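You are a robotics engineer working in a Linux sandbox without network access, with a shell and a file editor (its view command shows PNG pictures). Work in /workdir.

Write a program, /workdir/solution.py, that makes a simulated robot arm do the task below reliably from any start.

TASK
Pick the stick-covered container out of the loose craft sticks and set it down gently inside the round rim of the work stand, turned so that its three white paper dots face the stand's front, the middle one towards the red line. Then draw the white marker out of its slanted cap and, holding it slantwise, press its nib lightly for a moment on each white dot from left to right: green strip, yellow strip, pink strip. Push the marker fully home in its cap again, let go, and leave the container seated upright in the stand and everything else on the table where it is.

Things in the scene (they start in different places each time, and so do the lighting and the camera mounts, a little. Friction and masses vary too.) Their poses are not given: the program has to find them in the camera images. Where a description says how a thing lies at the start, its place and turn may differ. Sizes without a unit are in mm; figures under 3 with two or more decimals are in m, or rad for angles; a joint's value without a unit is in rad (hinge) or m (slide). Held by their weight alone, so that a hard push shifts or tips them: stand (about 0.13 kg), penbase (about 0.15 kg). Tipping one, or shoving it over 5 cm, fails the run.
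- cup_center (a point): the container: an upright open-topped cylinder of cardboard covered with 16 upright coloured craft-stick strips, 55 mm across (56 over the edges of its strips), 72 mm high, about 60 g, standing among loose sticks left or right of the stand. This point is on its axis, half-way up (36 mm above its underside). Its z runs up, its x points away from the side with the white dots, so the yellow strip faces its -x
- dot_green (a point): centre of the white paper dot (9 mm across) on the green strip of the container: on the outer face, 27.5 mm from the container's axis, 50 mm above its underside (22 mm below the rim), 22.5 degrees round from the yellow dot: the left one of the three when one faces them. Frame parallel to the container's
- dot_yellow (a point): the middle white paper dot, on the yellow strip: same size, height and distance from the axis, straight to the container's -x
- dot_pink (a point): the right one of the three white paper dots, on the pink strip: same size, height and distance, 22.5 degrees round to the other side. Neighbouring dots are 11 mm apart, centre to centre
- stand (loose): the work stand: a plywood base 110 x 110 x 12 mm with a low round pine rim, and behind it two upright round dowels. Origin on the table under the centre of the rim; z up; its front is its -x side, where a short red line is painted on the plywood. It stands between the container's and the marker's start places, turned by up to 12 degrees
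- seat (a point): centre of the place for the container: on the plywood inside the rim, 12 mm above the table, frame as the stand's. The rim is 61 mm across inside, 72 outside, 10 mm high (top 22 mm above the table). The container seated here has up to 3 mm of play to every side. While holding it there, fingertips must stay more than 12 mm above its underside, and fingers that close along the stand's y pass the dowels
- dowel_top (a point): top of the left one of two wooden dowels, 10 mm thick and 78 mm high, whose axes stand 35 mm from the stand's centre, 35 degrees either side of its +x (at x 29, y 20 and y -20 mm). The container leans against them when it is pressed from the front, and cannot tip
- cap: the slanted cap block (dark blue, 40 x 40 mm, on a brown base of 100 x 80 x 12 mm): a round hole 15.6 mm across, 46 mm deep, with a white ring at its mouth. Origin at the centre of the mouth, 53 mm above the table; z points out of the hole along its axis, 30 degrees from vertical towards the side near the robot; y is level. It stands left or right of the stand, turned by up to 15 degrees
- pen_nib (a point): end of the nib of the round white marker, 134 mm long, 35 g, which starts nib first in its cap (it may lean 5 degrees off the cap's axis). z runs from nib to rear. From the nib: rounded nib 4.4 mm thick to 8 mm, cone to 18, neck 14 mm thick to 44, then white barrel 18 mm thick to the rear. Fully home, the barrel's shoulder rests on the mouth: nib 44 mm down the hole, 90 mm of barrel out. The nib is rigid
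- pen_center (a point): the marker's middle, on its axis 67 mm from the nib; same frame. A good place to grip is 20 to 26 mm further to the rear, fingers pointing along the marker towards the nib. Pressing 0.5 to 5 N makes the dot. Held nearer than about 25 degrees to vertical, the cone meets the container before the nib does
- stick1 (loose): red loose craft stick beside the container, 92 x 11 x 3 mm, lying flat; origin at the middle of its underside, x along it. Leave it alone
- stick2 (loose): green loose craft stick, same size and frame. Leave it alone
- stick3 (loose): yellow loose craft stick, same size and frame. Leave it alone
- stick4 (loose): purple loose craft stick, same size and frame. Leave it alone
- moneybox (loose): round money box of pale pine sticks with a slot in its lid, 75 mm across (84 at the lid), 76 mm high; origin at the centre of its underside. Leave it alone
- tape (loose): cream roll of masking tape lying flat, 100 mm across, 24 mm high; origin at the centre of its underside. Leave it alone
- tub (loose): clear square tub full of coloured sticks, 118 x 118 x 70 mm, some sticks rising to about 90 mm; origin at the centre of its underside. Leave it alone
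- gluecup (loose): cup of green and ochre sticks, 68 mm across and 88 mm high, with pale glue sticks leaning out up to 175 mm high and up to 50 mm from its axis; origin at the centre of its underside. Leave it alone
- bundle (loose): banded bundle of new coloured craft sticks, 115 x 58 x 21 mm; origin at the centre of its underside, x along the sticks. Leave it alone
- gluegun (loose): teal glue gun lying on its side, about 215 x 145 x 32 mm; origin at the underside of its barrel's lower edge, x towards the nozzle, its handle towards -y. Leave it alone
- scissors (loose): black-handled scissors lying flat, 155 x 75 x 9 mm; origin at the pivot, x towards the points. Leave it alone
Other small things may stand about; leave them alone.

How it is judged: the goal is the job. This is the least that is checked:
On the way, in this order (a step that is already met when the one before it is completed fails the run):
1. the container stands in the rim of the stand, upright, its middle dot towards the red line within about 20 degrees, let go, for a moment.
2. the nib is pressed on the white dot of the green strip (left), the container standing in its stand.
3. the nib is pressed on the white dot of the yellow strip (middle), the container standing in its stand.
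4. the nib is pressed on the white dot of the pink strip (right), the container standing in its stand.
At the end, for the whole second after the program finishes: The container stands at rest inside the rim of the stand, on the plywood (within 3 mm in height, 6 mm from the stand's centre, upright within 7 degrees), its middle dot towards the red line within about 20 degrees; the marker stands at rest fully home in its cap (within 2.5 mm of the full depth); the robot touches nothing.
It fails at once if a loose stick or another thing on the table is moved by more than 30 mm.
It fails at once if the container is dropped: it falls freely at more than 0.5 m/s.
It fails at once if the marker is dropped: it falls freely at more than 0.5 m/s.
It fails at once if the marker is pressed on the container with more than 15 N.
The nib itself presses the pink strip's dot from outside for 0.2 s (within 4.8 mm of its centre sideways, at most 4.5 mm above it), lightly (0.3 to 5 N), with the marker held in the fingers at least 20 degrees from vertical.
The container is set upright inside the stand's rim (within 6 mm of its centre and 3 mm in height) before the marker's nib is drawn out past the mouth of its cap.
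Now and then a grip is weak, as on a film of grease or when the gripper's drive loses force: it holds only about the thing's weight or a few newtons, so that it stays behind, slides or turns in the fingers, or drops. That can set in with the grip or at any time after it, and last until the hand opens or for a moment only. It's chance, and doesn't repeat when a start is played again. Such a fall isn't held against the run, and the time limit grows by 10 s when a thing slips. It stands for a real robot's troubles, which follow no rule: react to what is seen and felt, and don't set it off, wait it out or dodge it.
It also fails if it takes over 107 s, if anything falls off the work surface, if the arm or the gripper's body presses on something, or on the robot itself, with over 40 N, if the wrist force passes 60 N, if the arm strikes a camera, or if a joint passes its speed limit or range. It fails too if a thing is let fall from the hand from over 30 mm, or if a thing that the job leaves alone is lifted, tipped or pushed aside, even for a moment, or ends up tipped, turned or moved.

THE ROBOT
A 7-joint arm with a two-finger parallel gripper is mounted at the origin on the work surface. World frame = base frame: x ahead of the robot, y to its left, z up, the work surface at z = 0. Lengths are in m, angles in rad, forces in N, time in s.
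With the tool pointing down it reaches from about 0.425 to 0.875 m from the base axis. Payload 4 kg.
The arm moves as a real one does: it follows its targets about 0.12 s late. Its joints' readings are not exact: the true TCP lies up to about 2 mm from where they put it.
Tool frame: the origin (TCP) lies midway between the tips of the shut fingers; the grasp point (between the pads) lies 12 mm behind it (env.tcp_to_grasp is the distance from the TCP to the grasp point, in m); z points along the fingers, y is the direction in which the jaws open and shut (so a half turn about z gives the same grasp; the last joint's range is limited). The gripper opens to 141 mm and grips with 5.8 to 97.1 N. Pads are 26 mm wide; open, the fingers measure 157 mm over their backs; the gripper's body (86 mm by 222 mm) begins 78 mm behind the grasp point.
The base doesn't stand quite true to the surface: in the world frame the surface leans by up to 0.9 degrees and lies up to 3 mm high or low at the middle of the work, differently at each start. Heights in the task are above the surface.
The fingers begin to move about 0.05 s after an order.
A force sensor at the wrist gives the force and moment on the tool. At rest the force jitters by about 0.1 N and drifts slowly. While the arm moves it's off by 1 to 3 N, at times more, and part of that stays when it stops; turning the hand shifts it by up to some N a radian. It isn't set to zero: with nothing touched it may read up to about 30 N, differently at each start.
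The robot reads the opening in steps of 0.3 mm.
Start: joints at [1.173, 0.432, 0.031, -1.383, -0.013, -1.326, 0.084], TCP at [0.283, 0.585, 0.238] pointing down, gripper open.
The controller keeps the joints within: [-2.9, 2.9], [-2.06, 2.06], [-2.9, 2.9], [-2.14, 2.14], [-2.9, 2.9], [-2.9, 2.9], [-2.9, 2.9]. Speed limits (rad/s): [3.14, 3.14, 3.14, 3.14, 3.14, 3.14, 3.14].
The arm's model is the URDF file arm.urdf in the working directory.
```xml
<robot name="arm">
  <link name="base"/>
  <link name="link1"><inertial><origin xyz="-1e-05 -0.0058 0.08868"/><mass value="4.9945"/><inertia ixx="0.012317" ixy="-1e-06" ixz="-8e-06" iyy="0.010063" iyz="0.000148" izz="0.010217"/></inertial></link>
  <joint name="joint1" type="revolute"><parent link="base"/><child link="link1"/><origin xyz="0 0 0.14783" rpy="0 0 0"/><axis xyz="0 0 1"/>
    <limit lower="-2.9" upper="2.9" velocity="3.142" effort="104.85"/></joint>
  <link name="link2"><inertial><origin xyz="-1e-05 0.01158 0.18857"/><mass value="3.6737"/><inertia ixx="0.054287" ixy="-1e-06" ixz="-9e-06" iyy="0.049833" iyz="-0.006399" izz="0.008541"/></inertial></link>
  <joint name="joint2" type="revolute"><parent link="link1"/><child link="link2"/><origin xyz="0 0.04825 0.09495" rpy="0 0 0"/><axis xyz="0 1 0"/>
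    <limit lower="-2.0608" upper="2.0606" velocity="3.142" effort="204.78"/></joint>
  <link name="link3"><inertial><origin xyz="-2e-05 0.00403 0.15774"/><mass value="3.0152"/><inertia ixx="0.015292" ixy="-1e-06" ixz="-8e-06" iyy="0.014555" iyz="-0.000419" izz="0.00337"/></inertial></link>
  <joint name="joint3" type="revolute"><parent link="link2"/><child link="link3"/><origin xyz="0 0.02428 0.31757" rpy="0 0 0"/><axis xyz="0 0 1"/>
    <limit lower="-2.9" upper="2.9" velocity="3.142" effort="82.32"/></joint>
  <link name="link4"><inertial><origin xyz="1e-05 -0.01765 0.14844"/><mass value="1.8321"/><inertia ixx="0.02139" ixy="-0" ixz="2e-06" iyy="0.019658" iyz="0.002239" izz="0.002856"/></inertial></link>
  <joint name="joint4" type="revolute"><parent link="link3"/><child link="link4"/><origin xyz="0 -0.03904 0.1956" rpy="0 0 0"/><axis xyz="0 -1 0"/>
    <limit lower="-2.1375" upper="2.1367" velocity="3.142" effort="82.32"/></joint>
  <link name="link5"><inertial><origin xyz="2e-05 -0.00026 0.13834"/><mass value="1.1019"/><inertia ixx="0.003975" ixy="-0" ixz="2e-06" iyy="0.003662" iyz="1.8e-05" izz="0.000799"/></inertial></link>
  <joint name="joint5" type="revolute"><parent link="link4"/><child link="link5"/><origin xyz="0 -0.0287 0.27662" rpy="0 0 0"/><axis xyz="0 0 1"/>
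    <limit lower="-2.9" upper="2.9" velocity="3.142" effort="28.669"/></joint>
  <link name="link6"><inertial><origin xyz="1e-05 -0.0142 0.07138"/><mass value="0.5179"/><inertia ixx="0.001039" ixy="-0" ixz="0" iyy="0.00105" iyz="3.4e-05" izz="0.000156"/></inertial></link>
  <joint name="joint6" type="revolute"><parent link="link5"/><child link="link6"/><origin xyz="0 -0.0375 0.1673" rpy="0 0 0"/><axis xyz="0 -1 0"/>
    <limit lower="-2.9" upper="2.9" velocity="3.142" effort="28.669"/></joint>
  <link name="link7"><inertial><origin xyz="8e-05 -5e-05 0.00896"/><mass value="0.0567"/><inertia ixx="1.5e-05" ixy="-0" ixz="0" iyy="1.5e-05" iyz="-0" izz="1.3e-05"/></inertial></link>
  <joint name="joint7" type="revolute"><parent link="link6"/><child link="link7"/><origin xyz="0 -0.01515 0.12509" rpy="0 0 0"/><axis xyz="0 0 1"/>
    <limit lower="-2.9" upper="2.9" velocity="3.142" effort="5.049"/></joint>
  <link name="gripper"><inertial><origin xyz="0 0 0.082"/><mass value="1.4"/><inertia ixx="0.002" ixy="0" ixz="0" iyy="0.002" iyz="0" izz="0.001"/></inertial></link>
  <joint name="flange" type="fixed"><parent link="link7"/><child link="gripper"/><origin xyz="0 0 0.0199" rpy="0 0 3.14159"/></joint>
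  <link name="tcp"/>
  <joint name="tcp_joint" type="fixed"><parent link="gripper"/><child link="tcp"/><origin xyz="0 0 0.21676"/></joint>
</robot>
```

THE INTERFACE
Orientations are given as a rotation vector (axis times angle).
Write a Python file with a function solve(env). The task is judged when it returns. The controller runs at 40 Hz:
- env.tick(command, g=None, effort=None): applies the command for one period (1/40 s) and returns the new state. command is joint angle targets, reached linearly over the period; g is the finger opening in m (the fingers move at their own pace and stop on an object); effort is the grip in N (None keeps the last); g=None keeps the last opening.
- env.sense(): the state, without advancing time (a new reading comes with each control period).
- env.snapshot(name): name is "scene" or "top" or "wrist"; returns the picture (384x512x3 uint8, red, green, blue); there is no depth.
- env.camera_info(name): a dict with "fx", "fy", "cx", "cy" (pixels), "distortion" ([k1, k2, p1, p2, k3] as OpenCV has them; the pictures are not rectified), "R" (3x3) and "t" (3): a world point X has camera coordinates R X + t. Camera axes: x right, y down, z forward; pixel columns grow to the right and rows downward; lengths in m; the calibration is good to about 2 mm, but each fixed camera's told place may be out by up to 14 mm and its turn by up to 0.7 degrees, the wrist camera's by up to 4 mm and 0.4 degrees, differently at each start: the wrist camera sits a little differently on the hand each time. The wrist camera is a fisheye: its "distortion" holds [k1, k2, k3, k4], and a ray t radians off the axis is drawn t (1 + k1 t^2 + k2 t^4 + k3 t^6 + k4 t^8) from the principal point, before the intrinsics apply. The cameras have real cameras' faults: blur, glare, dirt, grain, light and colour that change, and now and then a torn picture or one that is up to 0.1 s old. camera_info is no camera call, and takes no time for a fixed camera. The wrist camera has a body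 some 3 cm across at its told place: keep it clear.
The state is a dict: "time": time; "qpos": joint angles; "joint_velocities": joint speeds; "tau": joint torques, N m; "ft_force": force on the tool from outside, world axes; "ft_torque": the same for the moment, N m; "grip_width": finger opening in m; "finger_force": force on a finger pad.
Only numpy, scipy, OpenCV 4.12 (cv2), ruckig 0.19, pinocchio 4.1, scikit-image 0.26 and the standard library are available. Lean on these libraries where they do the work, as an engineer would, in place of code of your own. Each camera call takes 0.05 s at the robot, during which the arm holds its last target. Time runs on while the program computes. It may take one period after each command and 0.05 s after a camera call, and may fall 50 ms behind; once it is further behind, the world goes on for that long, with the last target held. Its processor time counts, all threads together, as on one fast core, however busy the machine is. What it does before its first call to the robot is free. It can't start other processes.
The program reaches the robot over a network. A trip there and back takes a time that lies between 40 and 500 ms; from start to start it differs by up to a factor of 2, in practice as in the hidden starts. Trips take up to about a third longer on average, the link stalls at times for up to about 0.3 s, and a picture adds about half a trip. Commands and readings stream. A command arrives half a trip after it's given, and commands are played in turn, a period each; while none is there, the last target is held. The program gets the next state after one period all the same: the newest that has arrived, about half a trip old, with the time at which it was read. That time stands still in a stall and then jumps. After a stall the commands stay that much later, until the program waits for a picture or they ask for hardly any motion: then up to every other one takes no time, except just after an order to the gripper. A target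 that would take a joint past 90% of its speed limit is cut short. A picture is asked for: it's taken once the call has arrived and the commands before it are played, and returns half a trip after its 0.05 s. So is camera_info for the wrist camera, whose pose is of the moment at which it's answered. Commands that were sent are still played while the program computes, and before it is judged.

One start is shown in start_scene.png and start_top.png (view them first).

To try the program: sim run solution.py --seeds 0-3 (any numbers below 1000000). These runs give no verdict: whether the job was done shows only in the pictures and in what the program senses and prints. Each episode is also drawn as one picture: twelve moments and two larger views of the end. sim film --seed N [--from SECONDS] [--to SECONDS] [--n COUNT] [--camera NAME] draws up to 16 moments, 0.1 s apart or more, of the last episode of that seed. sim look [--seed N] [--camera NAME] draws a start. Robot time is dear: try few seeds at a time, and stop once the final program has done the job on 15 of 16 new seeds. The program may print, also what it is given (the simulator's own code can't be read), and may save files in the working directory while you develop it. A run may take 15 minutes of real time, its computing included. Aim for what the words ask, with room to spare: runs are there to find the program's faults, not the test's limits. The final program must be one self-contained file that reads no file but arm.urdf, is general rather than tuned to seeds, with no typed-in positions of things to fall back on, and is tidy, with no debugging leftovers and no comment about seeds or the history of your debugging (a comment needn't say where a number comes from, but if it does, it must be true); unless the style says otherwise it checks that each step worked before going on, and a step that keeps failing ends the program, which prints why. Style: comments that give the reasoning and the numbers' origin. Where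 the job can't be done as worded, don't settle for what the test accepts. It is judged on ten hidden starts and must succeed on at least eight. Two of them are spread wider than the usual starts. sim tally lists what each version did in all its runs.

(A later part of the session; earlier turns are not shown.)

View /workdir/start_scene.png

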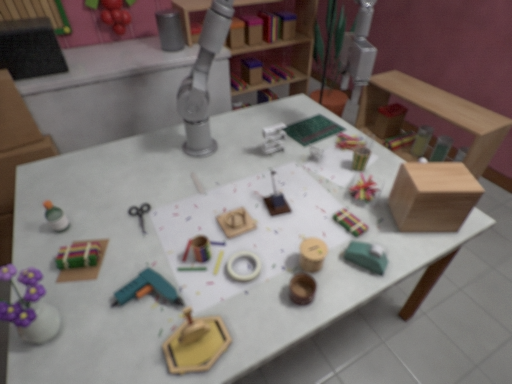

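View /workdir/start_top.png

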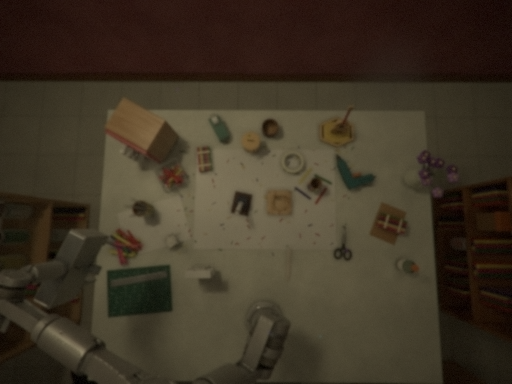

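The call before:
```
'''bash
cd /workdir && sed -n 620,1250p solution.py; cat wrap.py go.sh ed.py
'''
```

```text
                if len(edges):
                    A = inv(view.hand @ self.mount()) @ frames
                    P = edges[:, :3] @ A[:, :3, :3].transpose(0, 2, 1) + A[:, None, :3, 3]
                    scores += self.agreement(view, self.project(P), normal)
            if scores.max() > best_score:
                best, best_score = trials[scores.argmax()], scores.max()
        thing.x, thing.prior = best.copy(), best.copy()

    def search(self, thing, yaws, reach, slack):
        """Try every position within reach and every yaw. Until the camera is calibrated the views
        disagree, so each may stray by slack. Moves the thing; returns the score and a frame per view."""
        step = 0.002
        grid = np.arange(-reach, reach + 1e-6, step)
        shifts = np.stack(np.meshgrid(grid, grid, indexing="ij"), -1).reshape(-1, 2)

        def at(shift, yaw):
            return np.r_[thing.x[:2] + shift, yaw, thing.x[3:]]

        maps = np.array([[self.shifted_scores(thing, v, thing.place(at(0, a)), shifts) for a in yaws]
                         for v in thing.views])
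        square, width = (*maps.shape[:2], len(grid), len(grid)), 2 * round(slack / step) + 1
        pooled = ndimage.maximum_filter(maps.reshape(square), (1, 1, width, width)).mean(0)
        centred = pooled + 0.1 * ndimage.uniform_filter(pooled, (1, width, width))   # breaks the pooling's ties
        turn, place = divmod(np.argmax(centred), len(shifts))
        near = abs(shifts - shifts[place]).max(1) < slack + 1e-6
        each = [at(shifts[np.argmax(np.where(near, m[turn], -1))], yaws[turn]) for m in maps]
        thing.x = np.median(each, axis=0)
        thing.prior[:3] = thing.x[:3]
        return pooled[turn].ravel()[place], [thing.place(x) for x in each]

    def match(self, thing, view, reach, T):
        """For each outline point, the best picture edge within reach pixels along its normal."""
        edges, uv, normal, _ = self.predict(thing, view, T)
        if len(edges) < 8:
            return None
        across = np.arange(-reach - 1, reach + 1.01, 0.5)
        tangent = np.c_[normal[:, 1], -normal[:, 0]]
        taps = (uv[:, None, None] + across[:, None, None] * normal[:, None, None]
                + np.array([[-1], [0], [1]]) * tangent[:, None, None])
        profile = sample(view.image, taps).mean(2)
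        slope, across = profile[:, 2:] - profile[:, :-2], across[1:-1]
        strength = np.sqrt((slope ** 2).mean(2))
        sign = slope.mean(2) / (strength + 1e-6)
        middle = strength[:, 1:-1]
        merit = ((middle >= strength[:, :-2]) & (middle > strength[:, 2:]) & (sign[:, 1:-1] * edges[:, 6:] >= 0)) \
            * middle / (middle + 12) * np.exp(-(across[1:-1] / reach) ** 2)
        row, k = np.arange(len(uv)), merit.argmax(1) + 1
        before, peak, after = (strength[row, k + j] for j in (-1, 0, 1))
        offset = across[k] + 0.25 * (before - after) / np.minimum(before - 2 * peak + after, -1e-6)
        ok = (merit.max(1) > 0) & (peak > 4)        # grey levels per pixel; less is grain
        return dict(thing=thing, view=view, point=edges[ok, :3], normal=normal[ok], sign=sign[row, k][ok],
                    at=((uv * normal).sum(1) + offset)[ok], weight=(peak / (peak + 12))[ok])

    def adjust(self, matches, free, wobble=0.0007):
        """Robust least squares for the unknowns of everything in free. Each view may also wobble
        sideways a little, since the joint readings are not exact."""
        matches = [m for m in matches if m and len(m["point"])]
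        if not matches:
            return
        views = list(dict.fromkeys(m["view"] for m in matches))
        things = list(dict.fromkeys(m["thing"] for m in matches))
        view_of, thing_of = [views.index(m["view"]) for m in matches], [things.index(m["thing"]) for m in matches]
        owner = np.repeat(np.arange(len(matches)), [len(m["point"]) for m in matches])
        point, normal, sign, at, weight = (np.concatenate([m[key] for m in matches])
                                           for key in ("point", "normal", "sign", "at", "weight"))
        to_hand = inv([m["view"].hand for m in matches])
        prior, spread, now = (np.concatenate([getattr(f, key) for f in free]) for key in ("prior", "spread", "x"))
        cuts = np.cumsum([len(f.x) for f in free])

        def residuals(u):
            for f, x in zip(free, np.split(prior + u[:cuts[-1]] * spread, cuts)):
                f.x = x
            T = np.array([t.T for t in things])[thing_of]
            T[:, :2, 3] += wobble * u[cuts[-1]:].reshape(-1, 2)[view_of]
            A = (inv(self.mount()) @ to_hand @ T)[owner]
            uv = self.project(np.einsum("nij,nj->ni", A[:, :3, :3], point) + A[:, :3, 3])
            miss = (uv * normal).sum(1) - at - self.x[9] * sign
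            return np.r_[0.75 * weight * np.sign(miss) * np.sqrt(np.log1p((miss / 0.6) ** 2)), u]   # Cauchy, 0.6 pixel

        start = np.r_[(now - prior) / spread, np.zeros(2 * len(views))]
        residuals(least_squares(residuals, start, method="lm", max_nfev=3 * (len(start) + 1)).x)

    def refine(self, things, calibrate=False, reaches=(2.5, 2, 1.5), wobble=0.0007):
        for reach in reaches:
            self.adjust([self.match(t, v, reach, t.T) for t in things for v in t.views],
                        [*things, self] if calibrate else things, wobble)

    def strip_turn(self, cup):
        """The yaw that best lays the strips' colours over the container's wall, its mean
        correlation, and its lead over any yaw more than a strip away."""
        per_strip = 8
        count = 16 * per_strip
        angles = np.arange(count) * 2 * np.pi / count
        heights = [0.020, 0.027, 0.034, 0.040, 0.060, 0.065]      # above the stand's rim, and not on the dots
        wall = np.array([[CUP_RADIUS * heading(a) + (0, 0, z) for z in heights] for a in angles])
        turned = painted(angles - angles[:, None])
        total, weights = np.zeros(count), 1e-9
        for view in cup.views:
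            to_camera = inv(view.hand @ self.mount()) @ cup.T
            uv, clear = self.in_sight(apply(to_camera, wall.reshape(-1, 3)), view)
            weight = np.clip(facing(wall, inv(to_camera)[:3, 3]) - 0.1, 0, 0.3) * clear.reshape(count, -1)
            w = weight.sum(1)
            if (w > 0).sum() < 3 * per_strip:
                continue
            seen = (sample(view.image, uv.reshape(count, -1, 2)) * weight[..., None]).sum(1) / (w[:, None] + 1e-9)
            total += w.sum() * hue_pattern(turned, w) @ hue_pattern(seen, w)
            weights += w.sum()
        fit = total / weights
        best = np.argmax(fit)
        rival = fit[abs(wrap(angles - angles[best])) > STRIP].max()
        return wrap(cup.x[2] + angles[best]), fit[best], fit[best] - rival

    def strip_tops(self, T, view):
        """Seen from straight above, the container is a ring of coloured strip ends, while shadows
        make false edges inside it. Returns the shift and turn of its frame T that best fit the
        ring, and the correlation."""
        angles = np.arange(96) * 2 * np.pi / 96
        ring = circle(CUP_RADIUS - 0.001, CUP_HEIGHT, 96)[:, :3]
        grid, turns = np.arange(-0.007, 0.0071, 0.0005), np.radians(np.arange(-14, 15))
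        shifts = np.array([(x, y, 0) for x in grid for y in grid])
        seen = sample(view.image, self.project(apply(inv(view.hand @ self.mount()) @ T, ring + shifts[:, None])))
        fit = hue_pattern(seen, np.ones(96)) @ hue_pattern(painted(angles - turns[:, None]), np.ones(96)).T
        weight = np.clip(fit - fit.max() + 0.03, 0, None)       # the peak's centroid, finer than the grid
        weight /= weight.sum()
        return frame(weight.sum(1) @ shifts, weight.sum(0) @ turns), fit.max()


# ---------------------------------------------------------------- the job

LOOK_HEIGHT = 0.165     # the fingertips clear the capped marker (136 mm), the tallest thing nearby
CUP_GRIP = 0.050        # fingertips above the container's underside: clear of rim and loose sticks
CARRY_HEIGHT = 0.031    # of its underside: 9 mm over the rim, and low enough to land upright if it slips
PEN_GRIP = 0.076        # from the nib: near the balance point, so that a weak grip lets it turn but little
PEN_IN_HAND = np.radians(40)    # between marker and fingers: the arm cannot reach in along the cap's axis
PRESS = 0.5             # N, the least that makes a dot
FLANGE = 0.21676        # from the TCP back to the flange (URDF), taken as the force sensor's place
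DOTS = (("green", -STRIP), ("yellow", 0.0), ("pink", STRIP))
UP = np.array([0.0, 0.0, 1.0])


class Job:
    def __init__(self, env):
        self.env, self.arm = env, Arm(env)
        self.vision = Vision(env.camera_info("wrist"), self.arm.q)
        self.cap = self.stand = self.cup = self.pen = self.cup_on_seat = None
        self.held = None            # the frame, in the hand, of the thing it holds
        self.hole = self.drawn_from = None      # frames of the cap's mouth, and of the hand as it gripped the marker
        self.pen_in_sight, self.felt_home = False, True
        self.dots_left = list(DOTS)

    def say(self, text):
        print(f"{self.arm.state['time']:5.1f} s  {text}")

    def run(self):
        self.survey()
        self.seat_cup()
        self.use_pen()
        self.say("done")

    def viewpoint(self, xy, yaw, height=LOOK_HEIGHT):
        """A pose for a picture, as near to the one asked for as the arm's range allows."""
        pose = np.r_[xy[:2], height, 0, 0]
        middle = wrist_middle(pose)
        pose[3] = np.clip(wrist_yaw(yaw, pose), middle - 2.6, middle + 2.6)
        for _ in range(30):
            if reachable(pose, 0.02):
                break
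            pose[:2] *= 1.015 if norm(pose[:2]) < 0.6 else 0.985
        return pose

    def look_from(self, *poses, speed=0.45):
        self.arm.move(*poses, speed=speed)
        return self.arm.look()

    def let_go(self, opening, height):
        """Open the fingers and rise straight up."""
        self.arm.grip(opening)
        self.held = None
        self.arm.move(np.r_[self.arm.pose[:2], height, self.arm.pose[3:]], speed=0.25)

    def follow(self, thing, views, spread, outline=None):
        """A fresh fit of a thing on the table that may have shifted by about spread since it
        was last seen. The old estimate stands if the new pictures show too little."""
        fresh = Thing(outline or thing.outline, thing.place, thing.x, [spread, spread, 10 * spread, 0.0005], views)
        self.vision.refine([fresh], reaches=(3, 2, 1.5))
        if self.vision.quality(fresh) < 0.35:
            further = Thing(fresh.outline, thing.place, thing.x, [0.01, 0.01, 0.1, 0.0005], views)
            self.vision.search(further, thing.x[2] + np.radians(np.arange(-12, 13, 4)), 0.03, 0.0)
            self.vision.refine([further])
            if self.vision.quality(further) > max(self.vision.quality(fresh) + 0.08, 0.2):
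                return further
        return fresh if self.vision.quality(fresh) > 0.15 else thing

    # ------------------------------------------------------------ finding the things

    def survey(self):
        info = self.env.camera_info("top")
        for _ in range(3):      # a picture may be torn
            candidates = overhead_candidates(self.env.snapshot("top"), info)
            if best_layout(candidates):
                break
        for _ in range(3):
            layout = best_layout(candidates)
            if not layout:
                break
            missing = self.identify(layout, self.photograph(layout))
            if not missing:
                return
            for name in missing:
                self.say(f"the wrist camera finds no {name} at {layout[name].round(2)}")
                candidates[name] = [c for c in candidates[name] if norm(c[1] - layout[name]) > 0]
        raise Failure("the stand, the marker's cap and the container were not all found")

    def photograph(self, layout):
        """Five pictures on the way from cap to container; most show two or three of the things.
        The first is from higher up, so that the hand comes in above the glue sticks (175 mm)."""
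        cap, stand, cup = layout["cap"], layout["stand"], layout["cup"]
        side = np.sign(cup[1] - cap[1])
        turn = side * np.radians(80)
        self.arm.opening = 0.12
        return [self.look_from(self.viewpoint(*stop)) for stop in (
            (cap + (-0.02, 0), turn, 0.195), (stand + (0, -0.05 * side), 0), (stand + (0.01, 0.01 * side), -turn),
            (cup + (0, -0.03 * side), -turn), (cup + (0.03, -0.06 * side), 0))]

    def identify(self, layout, views):
        """Fit the three things and calibrate the camera on them; returns those that are not there."""
        vision, things, matches, missing = self.vision, {}, [], []
        for name, outline, turn, least in (("cap", cap_outline, 25, 0.4), ("stand", stand_outline, 20, 0.18),
                                           ("cup", plain_cup_outline, 0, 0.35)):
            thing = things[name] = Thing(outline, vision.on_table, [*layout[name], 0, 0], [0.05, 0.05, 1, 0.0015])
            thing.views = vision.good_views(thing, views)
            score, frames = vision.search(thing, np.radians(np.arange(-turn, turn + 1, 5)), 0.044, 0.006) \
                if thing.views else (0, [])
            self.say(f"{name} {score:.2f} views {len(thing.views)}")  #DBG
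            if score < least:
                missing.append(name)
            matches += [vision.match(thing, v, 2.5, T) for v, T in zip(thing.views, frames)]
        if missing:
            return missing
        self.cap, self.stand, self.cup = found = list(things.values())
        vision.adjust(matches, [*found, vision])
        for thing in found:
            thing.views = vision.good_views(thing, views, 0.5)
        vision.refine(found, calibrate=True, reaches=(2.5, 2))
        if not self.read_strips(self.cup, cup_outline):
            return ["cup"]
        vision.refine(found, calibrate=True, reaches=(2, 1.5))
        self.say("found " + ", ".join(f"{name} at {t.x[:2].round(3)} turned {np.degrees(t.x[2]):.0f} deg"
                                      for name, t in things.items()))
        self.say(f"cal {(vision.x * 1e3).round(1)} q {[round(float(vision.quality(t)), 2) for t in found]}")  #DBG
        return []

    def read_strips(self, cup, outline):
        yaw, fit, lead = self.vision.strip_turn(cup)
        self.say(f"strips {np.degrees(yaw):.1f} {fit:.2f} {lead:.2f}")  #DBG
        if fit < 0.5 or lead < 0.08:
            return False
        cup.x[2] = cup.prior[2] = yaw
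        cup.outline = outline
        return True

    # ------------------------------------------------------------ the container

    def seat_cup(self):
        for attempt in range(4):
            try:
                self.pick_cup(calibrate=attempt == 0)
                self.place_cup()
            except Setback as reason:
                self.say(reason)
                self.abandon_cup()
< truncated lines 272-407 >
..., views, 0.002, filled_stand_outline)

        def place(x):   # the mouth's place, the turn, the mouth's rise above a container on the table, the lean
            return (vision.on_table((*x[:2], 0, self.stand.x[3])) @ frame((CUP_HEIGHT + x[3]) * UP, 0, x[4], x[5])
                    @ frame(-CUP_HEIGHT * UP, x[2]))

        cup = Thing(seated_cup_outline, place, [*self.stand.x[:3], SEAT_HEIGHT, 0, 0], [0.01, 0.01, 1, 0.004, 0.02, 0.02], views)
        vision.refine([cup], reaches=(3, 2, 1.5))
        self.say(f"seated q {vision.quality(cup):.2f}")  #DBG
        if vision.quality(cup) < 0.45:
            trials = [Thing(plain_cup_outline, place, [*here, 0, rise, 0, 0], [0.01, 0.01, 1, 0.006, 0.2, 0.2], views)
                      for rise in (0, 0.006, 0.012, 0.018, 0.024)]
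            other = max(trials, key=lambda t: vision.search(t, [0], 0.07, 0.002)[0])
            leans = np.radians(np.arange(-28, 29, 4))
            vision.scan(other, 4, leans, 5, leans)
            vision.refine([other])
            cup = max(cup, other, key=vision.quality)
        if vision.quality(cup) < 0.3 or not self.read_strips(cup, seated_cup_outline):
            raise Failure("the container is not standing where it was let go")
        vision.refine([cup], reaches=(2, 1.5))
        self.cup = cup

    # ------------------------------------------------------------ the marker

    def use_pen(self):
        """Opening the hand is what ends a weak grip, and a marker in its cap has a known place.
        So after any trouble the marker goes home and is taken anew for the dots that are left."""
        for _ in range(5):
            if self.find_pen() and not self.dots_left:
                return self.say("the marker is home")
            try:
                self.take_pen()
                self.press_dots()
            except Setback as reason:
                self.say(reason)
            if self.held is not None:
                self.return_pen()
        raise Failure("the marker keeps slipping or does not go home")

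    def find_pen(self):
        """Look at the cap and the marker in it; returns whether the marker is fully home."""
        arm, vision = self.arm, self.vision
        arm.opening = 0.06
        above = self.viewpoint(self.cap.x[:2] - 0.025 * heading(self.cap.x[2])[:2], self.cap.x[2])
        rise = [np.r_[arm.pose[:2], LOOK_HEIGHT, arm.pose[3:]]] if arm.pose[2] < LOOK_HEIGHT - 0.01 else []
        view = self.look_from(*rise, above)
        untouched = self.pen is None    # then the survey's side views still count, and they show the lean
        views = self.cap.views + [view] if untouched else [view]
        self.cap = cap = self.follow(self.cap, views, 0.003)

        # Its weight lays the neck on the hole's low lip, about 0.6 mm off the axis and 0.025 rad askew (measured).
        def place(x):   # the lean in the hole's play, and how far out it stands
            return cap.T @ MOUTH @ frame((-0.0006, 0, 0), 0, x[0], x[1]) @ frame((x[2] - PEN_NECK) * UP)

        home, out = (Thing(capped_pen_outline, place, [-0.025, 0, 0], spread, views)
                     for spread in ([0.015, 0.02, 0.0001], [0.005, 0.02, 0.005]))
        vision.scan(out, 1, np.arange(-0.06, 0.07, 0.015), 2, np.arange(-0.002, 0.03, 0.001))
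        for pen in (home, out):
            vision.refine([pen], reaches=(3, 2, 1.5))
        # The picture tells the depth to about a millimetre, the push that took it home more finely.
        is_home = out.x[2] < (0.004 if self.felt_home else 0.002) or vision.quality(out) < vision.quality(home)
        self.pen = home if is_home else out
        self.say(f"cap {cap.x.round(4)} q {vision.quality(cap):.2f} pen {(home.x * 1e3).round(1)} q {vision.quality(home):.2f} {(out.x * 1e3).round(1)} q {vision.quality(out):.2f}")  #DBG
        if vision.quality(self.pen) < 0.25:
            raise Failure("the marker is not in its cap")
        return is_home

    def take_pen(self):
        arm, pen = self.arm, self.pen
        axis = pen.T[:3, 2]
        yaw = wrist_yaw(np.arctan2(-axis[1], -axis[0]) + self.vision.x[10], self.cap.x)
        grasp = pose_with(-self.env.tcp_to_grasp * UP, apply(pen.T, PEN_GRIP * UP), yaw, slant(pen.T) - PEN_IN_HAND)
        arm.move(shifted(grasp, -0.06 * hand_frame(grasp)[:3, 2]), grasp, speed=0.2)
        arm.settle()
        opening = arm.grip(0.0, 40)
        if abs(opening - 2 * PEN_RADIUS) > 0.003:
            self.let_go(0.06, LOOK_HEIGHT)
            raise Setback(f"the fingers closed to {opening * 1e3:.0f} mm, not on the marker")
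        self.held = inv(arm.hand()) @ pen.T
        self.hole = self.cap.T @ MOUTH
        self.drawn_from = arm.hand()
        view = self.look_from(shifted(grasp, (PEN_NECK + 0.024) * axis), speed=0.09)
        if self.hole_is_clear(view) or self.pen_is_firm(view, 0.004):
            return
        out = apply(inv(self.hole) @ arm.hand(), self.held[:3, 3])[2]
        if not self.pen_in_sight or out < 0.002:        # its nib has not left the hole
            arm.tare()
            arm.push(grasp, 3, last=0.004, fast=0.025)
            self.let_go(0.06, LOOK_HEIGHT)
        raise Setback("the marker did not come out with the fingers")

    def hole_is_clear(self, view):
        """With the marker drawn, the dark hole shows with its white ring unbroken all round."""
        to_camera = inv(view.hand @ self.vision.mount()) @ self.cap.T @ MOUTH

        def shade(radius):
            return sample(view.image, self.vision.project(apply(to_camera, circle(radius, 0, 16)[:, :3]))).mean(1)

        hole, ring = np.median(shade(0.004)), np.max([shade(r) for r in (0.009, 0.010, 0.011, 0.012)], axis=0)
        self.say(f"hole {hole:.0f} ring {ring.min():.0f} {np.median(ring):.0f}")  #DBG
        return np.median(ring) > hole + 40 and ring.min() > (hole + np.median(ring)) / 2

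    def pen_is_firm(self, view, tolerance, adopt=False):
        """Whether the marker still lies in the hand as last measured. If not, self.held is set to
        how it has slid and turned. With adopt, a firm marker's place is refined by the picture."""
        vision, before = self.vision, self.held
        pivot = -(before[:3, 3] + self.env.tcp_to_grasp * UP) @ before[:3, 2] * UP     # where the pads hold it

        def held(x):    # shift, and turn between the pads
            return before @ frame(pivot, 0, x[3]) @ frame(x[:3] - pivot)

        def fitted(view):
            firm, loose = (Thing(held_pen_outline, lambda x: view.hand @ held(x), np.zeros(4), spread, [view])
                           for spread in ([0.0008, 0.001, 0.002, 0.005], [0.0005, 0.001, 0.005, 0.05]))
            vision.scan(loose, 3, np.radians(np.arange(-10, 46, 2)), 2, np.arange(pivot[2] - 0.14, 0.012, 0.0015))
            for pen in (firm, loose):
                vision.refine([pen], reaches=(2.5, 1.5, 1.5), wobble=0)
            # One camera sees a shift across its line of sight far better than one along it.
            ray = before[:3, 3] - vision.mount()[:3, 3]
            moves = [norm(np.cross((held(pen.x) - before)[:3, 3], ray / norm(ray))) for pen in (firm, loose)]
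            scores = vision.quality(firm), vision.quality(loose)
            self.say(f"pen held {(firm.x * 1e3).round(1)} {(loose.x * 1e3).round(1)} q {np.round(scores, 2)} moves {np.round(moves, 4) * 1e3}")  #DBG
            if moves[0] < tolerance and scores[0] > max(scores[1] - (0.08 if adopt or moves[0] < 0.0005 else 0.03), 0.25):
                return True, firm
            return moves[1] < tolerance and scores[1] > 0.25, loose

        self.pen_in_sight = False
        if view.opening < 2 * PEN_RADIUS - 0.005:
            return False
        firm, pen = fitted(view)
        if not firm:        # one picture may be torn or blurred
            firm, pen = fitted(self.arm.look())
        self.pen_in_sight = firm or vision.quality(pen) > 0.35
        if self.pen_in_sight and (adopt or not firm):
            self.held = held(pen.x)
        if firm and adopt:      # the hand must go back to where it drew the marker, so the hole is corrected alike
            self.hole = self.drawn_from @ self.held @ inv(before) @ inv(self.drawn_from) @ self.hole
        return firm

    def press_dots(self):
        if not self.dots_left:
            return
        arm = self.arm
        # The cone needs a slant of 25 degrees. Take 36, or less if the elbow cannot fold that far.
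        for lean in np.radians([36, 34, 32, 30, 28]):
            def pointing(point):
                """The pose that puts the centre of the rounded nib at a point of the stand's frame."""
                return pose_for(self.held, self.stand.T @ frame(point, 0, -lean) @ frame(-NIB_RADIUS * UP))

            if reachable(pointing((-0.05, 0, 0.06)), 0.02):
                break
        # 85 mm clears the cap block; the container is passed at its front.
        side = np.sign(self.cap.x[1] - self.stand.x[1])
        nib = apply(inv(self.stand.T) @ hand_frame(arm.pose), self.held[:3, 3])
        arm.move(shifted(arm.pose, (0.085 - nib[2]) * UP), pointing((-0.05, side * 0.07, 0.085)),
                 pointing((-0.046, 0.01, 0.066)), speed=0.25)
        view = arm.look()
        if not self.pen_is_firm(view, 0.0045, adopt=True):
            raise Setback("the marker has slipped in the fingers")
        ring = CUP_RADIUS + NIB_RADIUS
        while self.dots_left:
            self.look_before_press(view)
            name, turn = self.dots_left[0]
            # The first push slides the container back and into the middle, until it rests on both
            # dowels about 2 mm behind the seat's centre. The nib aims half-way along that shift.
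            cup, first = self.cup_on_seat, len(self.dots_left) == len(DOTS)
            outward = cup[:3, :3] @ -heading(turn)
            dot = (cup[0, 3], cup[1, 3] * (0.5 if first else 1), SEAT_HEIGHT + DOT_HEIGHT - 0.0005) + ring * outward
            arm.move(pointing(dot - (0.003, 0, 0)), speed=0.03)     # slowly, or friction leaves it 2 mm wide
            force = self.press(0.003 + first * max(0.002 - cup[0, 3], 0), self.stand.T[:3, :3] @ outward)
            arm.move(pointing(dot - (0.008, 0, 0)), speed=0.05)
            view = arm.look()
            if not self.pen_is_firm(view, 0.0015):
                raise Setback(f"the marker slipped in the fingers at the {name} dot")
            # A slippery stand may give way just short of the full force; pushing on would only shove it.
            if force < 0.7 * PRESS:
                raise Setback(f"the press on the {name} dot reached only {force:.2f} N")
            self.say(f"pressed the {name} dot with {force:.2f} N")
            self.dots_left.pop(0)

    def look_before_press(self, view):
        """The picture shows nib, container and stand together, so the arm's errors drop out."""
        old = self.stand.x  #DBG
        self.stand = self.follow(self.stand, [view], 0.002)
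        seat = self.stand.T @ frame(SEAT_HEIGHT * UP)
        found, fit = self.vision.strip_tops(seat, view)
        if fit > 0.55:
            self.cup_on_seat = found
        self.say(f"stand {((self.stand.x - old) * 1e3).round(1)} q {self.vision.quality(self.stand):.2f} tops {(found[:2, 3] * 1e3).round(1)} {np.degrees(found[1, 0]):.1f} fit {fit:.2f}")  #DBG

    def press(self, expected, outward):
        """Push level along the stand's x; the dowels should be felt after the expected distance.
        Returns the force square to the dot that was kept up for 0.3 s. The stand slides at well
        under 1 N, so the force is taken from the wrist's moment: over the 26 cm from sensor to nib
        that resolves 0.03 N, where the force reading wanders by 0.2 N."""
        arm, forward = self.arm, self.stand.T[:3, 0]
        arm.tare()
        lever = hand_frame(arm.pose)[:3, :3] @ (self.held[:3, 3] + FLANGE * UP)

        def force(count):
            moment = arm.felt("ft_torque", count) - np.cross(lever, arm.felt(count=max(count, 6))[2] * UP)
            return np.array([moment[1], -moment[0], 0]) / lever[2] @ outward

        def left():
            return expected + 0.002 - (arm.pose - start)[:3] @ forward

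        # Once it touches, the nib also bears down a little. Its friction then weighs the stand
        # down and keeps the container from rocking back.
        start, bearing = arm.pose, forward - 0.4 * UP
        arm.creep((expected + 0.0015) * forward, 0.003, lambda: force(3) > 0.15)
        for enough in (0.9 * PRESS, 1.1 * PRESS):       # the lag adds another millimetre after the stop
            arm.creep(max(left(), 0.0007) * bearing, 0.003, lambda: force(3) > enough)
            arm.hold(0.6)
            kept = min(force(6), 2 * force(12) - force(6))      # the last two 0.15 s stretches
            self.say(f"press {kept:.2f} at {(self.stand.T[:3, :3].T @ (arm.hand()[:3, 3] - start[:3]) * 1e3).round(1)} of {expected * 1e3:.1f}")  #DBG
            if kept >= PRESS:
                break
        return kept

    def return_pen(self):
        arm = self.arm
        nib = apply(hand_frame(arm.pose), self.held[:3, 3])
        if norm(nib[:2] - self.cap.x[:2]) > 0.07:       # back the way it came, round the container
            clear = shifted(arm.pose, max(0.085 - nib[2], 0) * UP - 0.008 * heading(arm.pose[3]))
            way = [clear, shifted(clear, np.sign(self.cap.x[1] - nib[1]) * 0.07 * self.stand.T[:3, 1])]


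_solve = solve
def solve(env):
    import pickle, time, traceback, io, contextlib
    log = dict(ticks=[], snaps=[], infos={})
    class E:
        tcp_to_grasp = env.tcp_to_grasp
        def sense(s): return env.sense()
        def tick(s, q, g=None, e=None):
            st = env.tick(q, g, e); log['ticks'].append((np.array(q), g, st)); return st
        def snapshot(s, n):
            im = env.snapshot(n); log['snaps'].append((n, im, env.sense())); return im
        def camera_info(s, n):
            c = env.camera_info(n); log['infos'][n] = c; return c
    log['s0'] = env.sense()
    jobs = []
    init = Job.__init__
    def patched(self, e): jobs.append(self); init(self, e)
    Job.__init__ = patched
    buf = io.StringIO()
    try:
        with contextlib.redirect_stdout(buf): _solve(E())
    except Exception:
        buf.write(traceback.format_exc())
    finally:
        j = jobs[0]
        log['cal'] = j.vision.x; log['out'] = buf.getvalue()
        for k in ('cap', 'stand', 'cup'):
            if hasattr(j, k): log[k] = getattr(j, k).x
        log['pih'] = getattr(j, 'pen_in_hand', None)
        name = 'data/r%d.pk' % (time.time() * 1000 % 1e8)
        pickle.dump(log, open(name, 'wb')); print(buf.getvalue() + name)
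cd /workdir; cat solution.py wrap.py > dev.py; sim run dev.py --seeds $1 2>&1 | tee -a runs.log
s=open('solution.py').read()
def rep(a,b):
    global s
    assert s.count(a)==1,(s.count(a),a)
    s=s.replace(a,b)
def between(a,b,new):
    global s
    i=s.index(a); j=s.index(b,i); s=s[:i]+new+s[j:]
def save(): open('solution.py','w').write(s)
```

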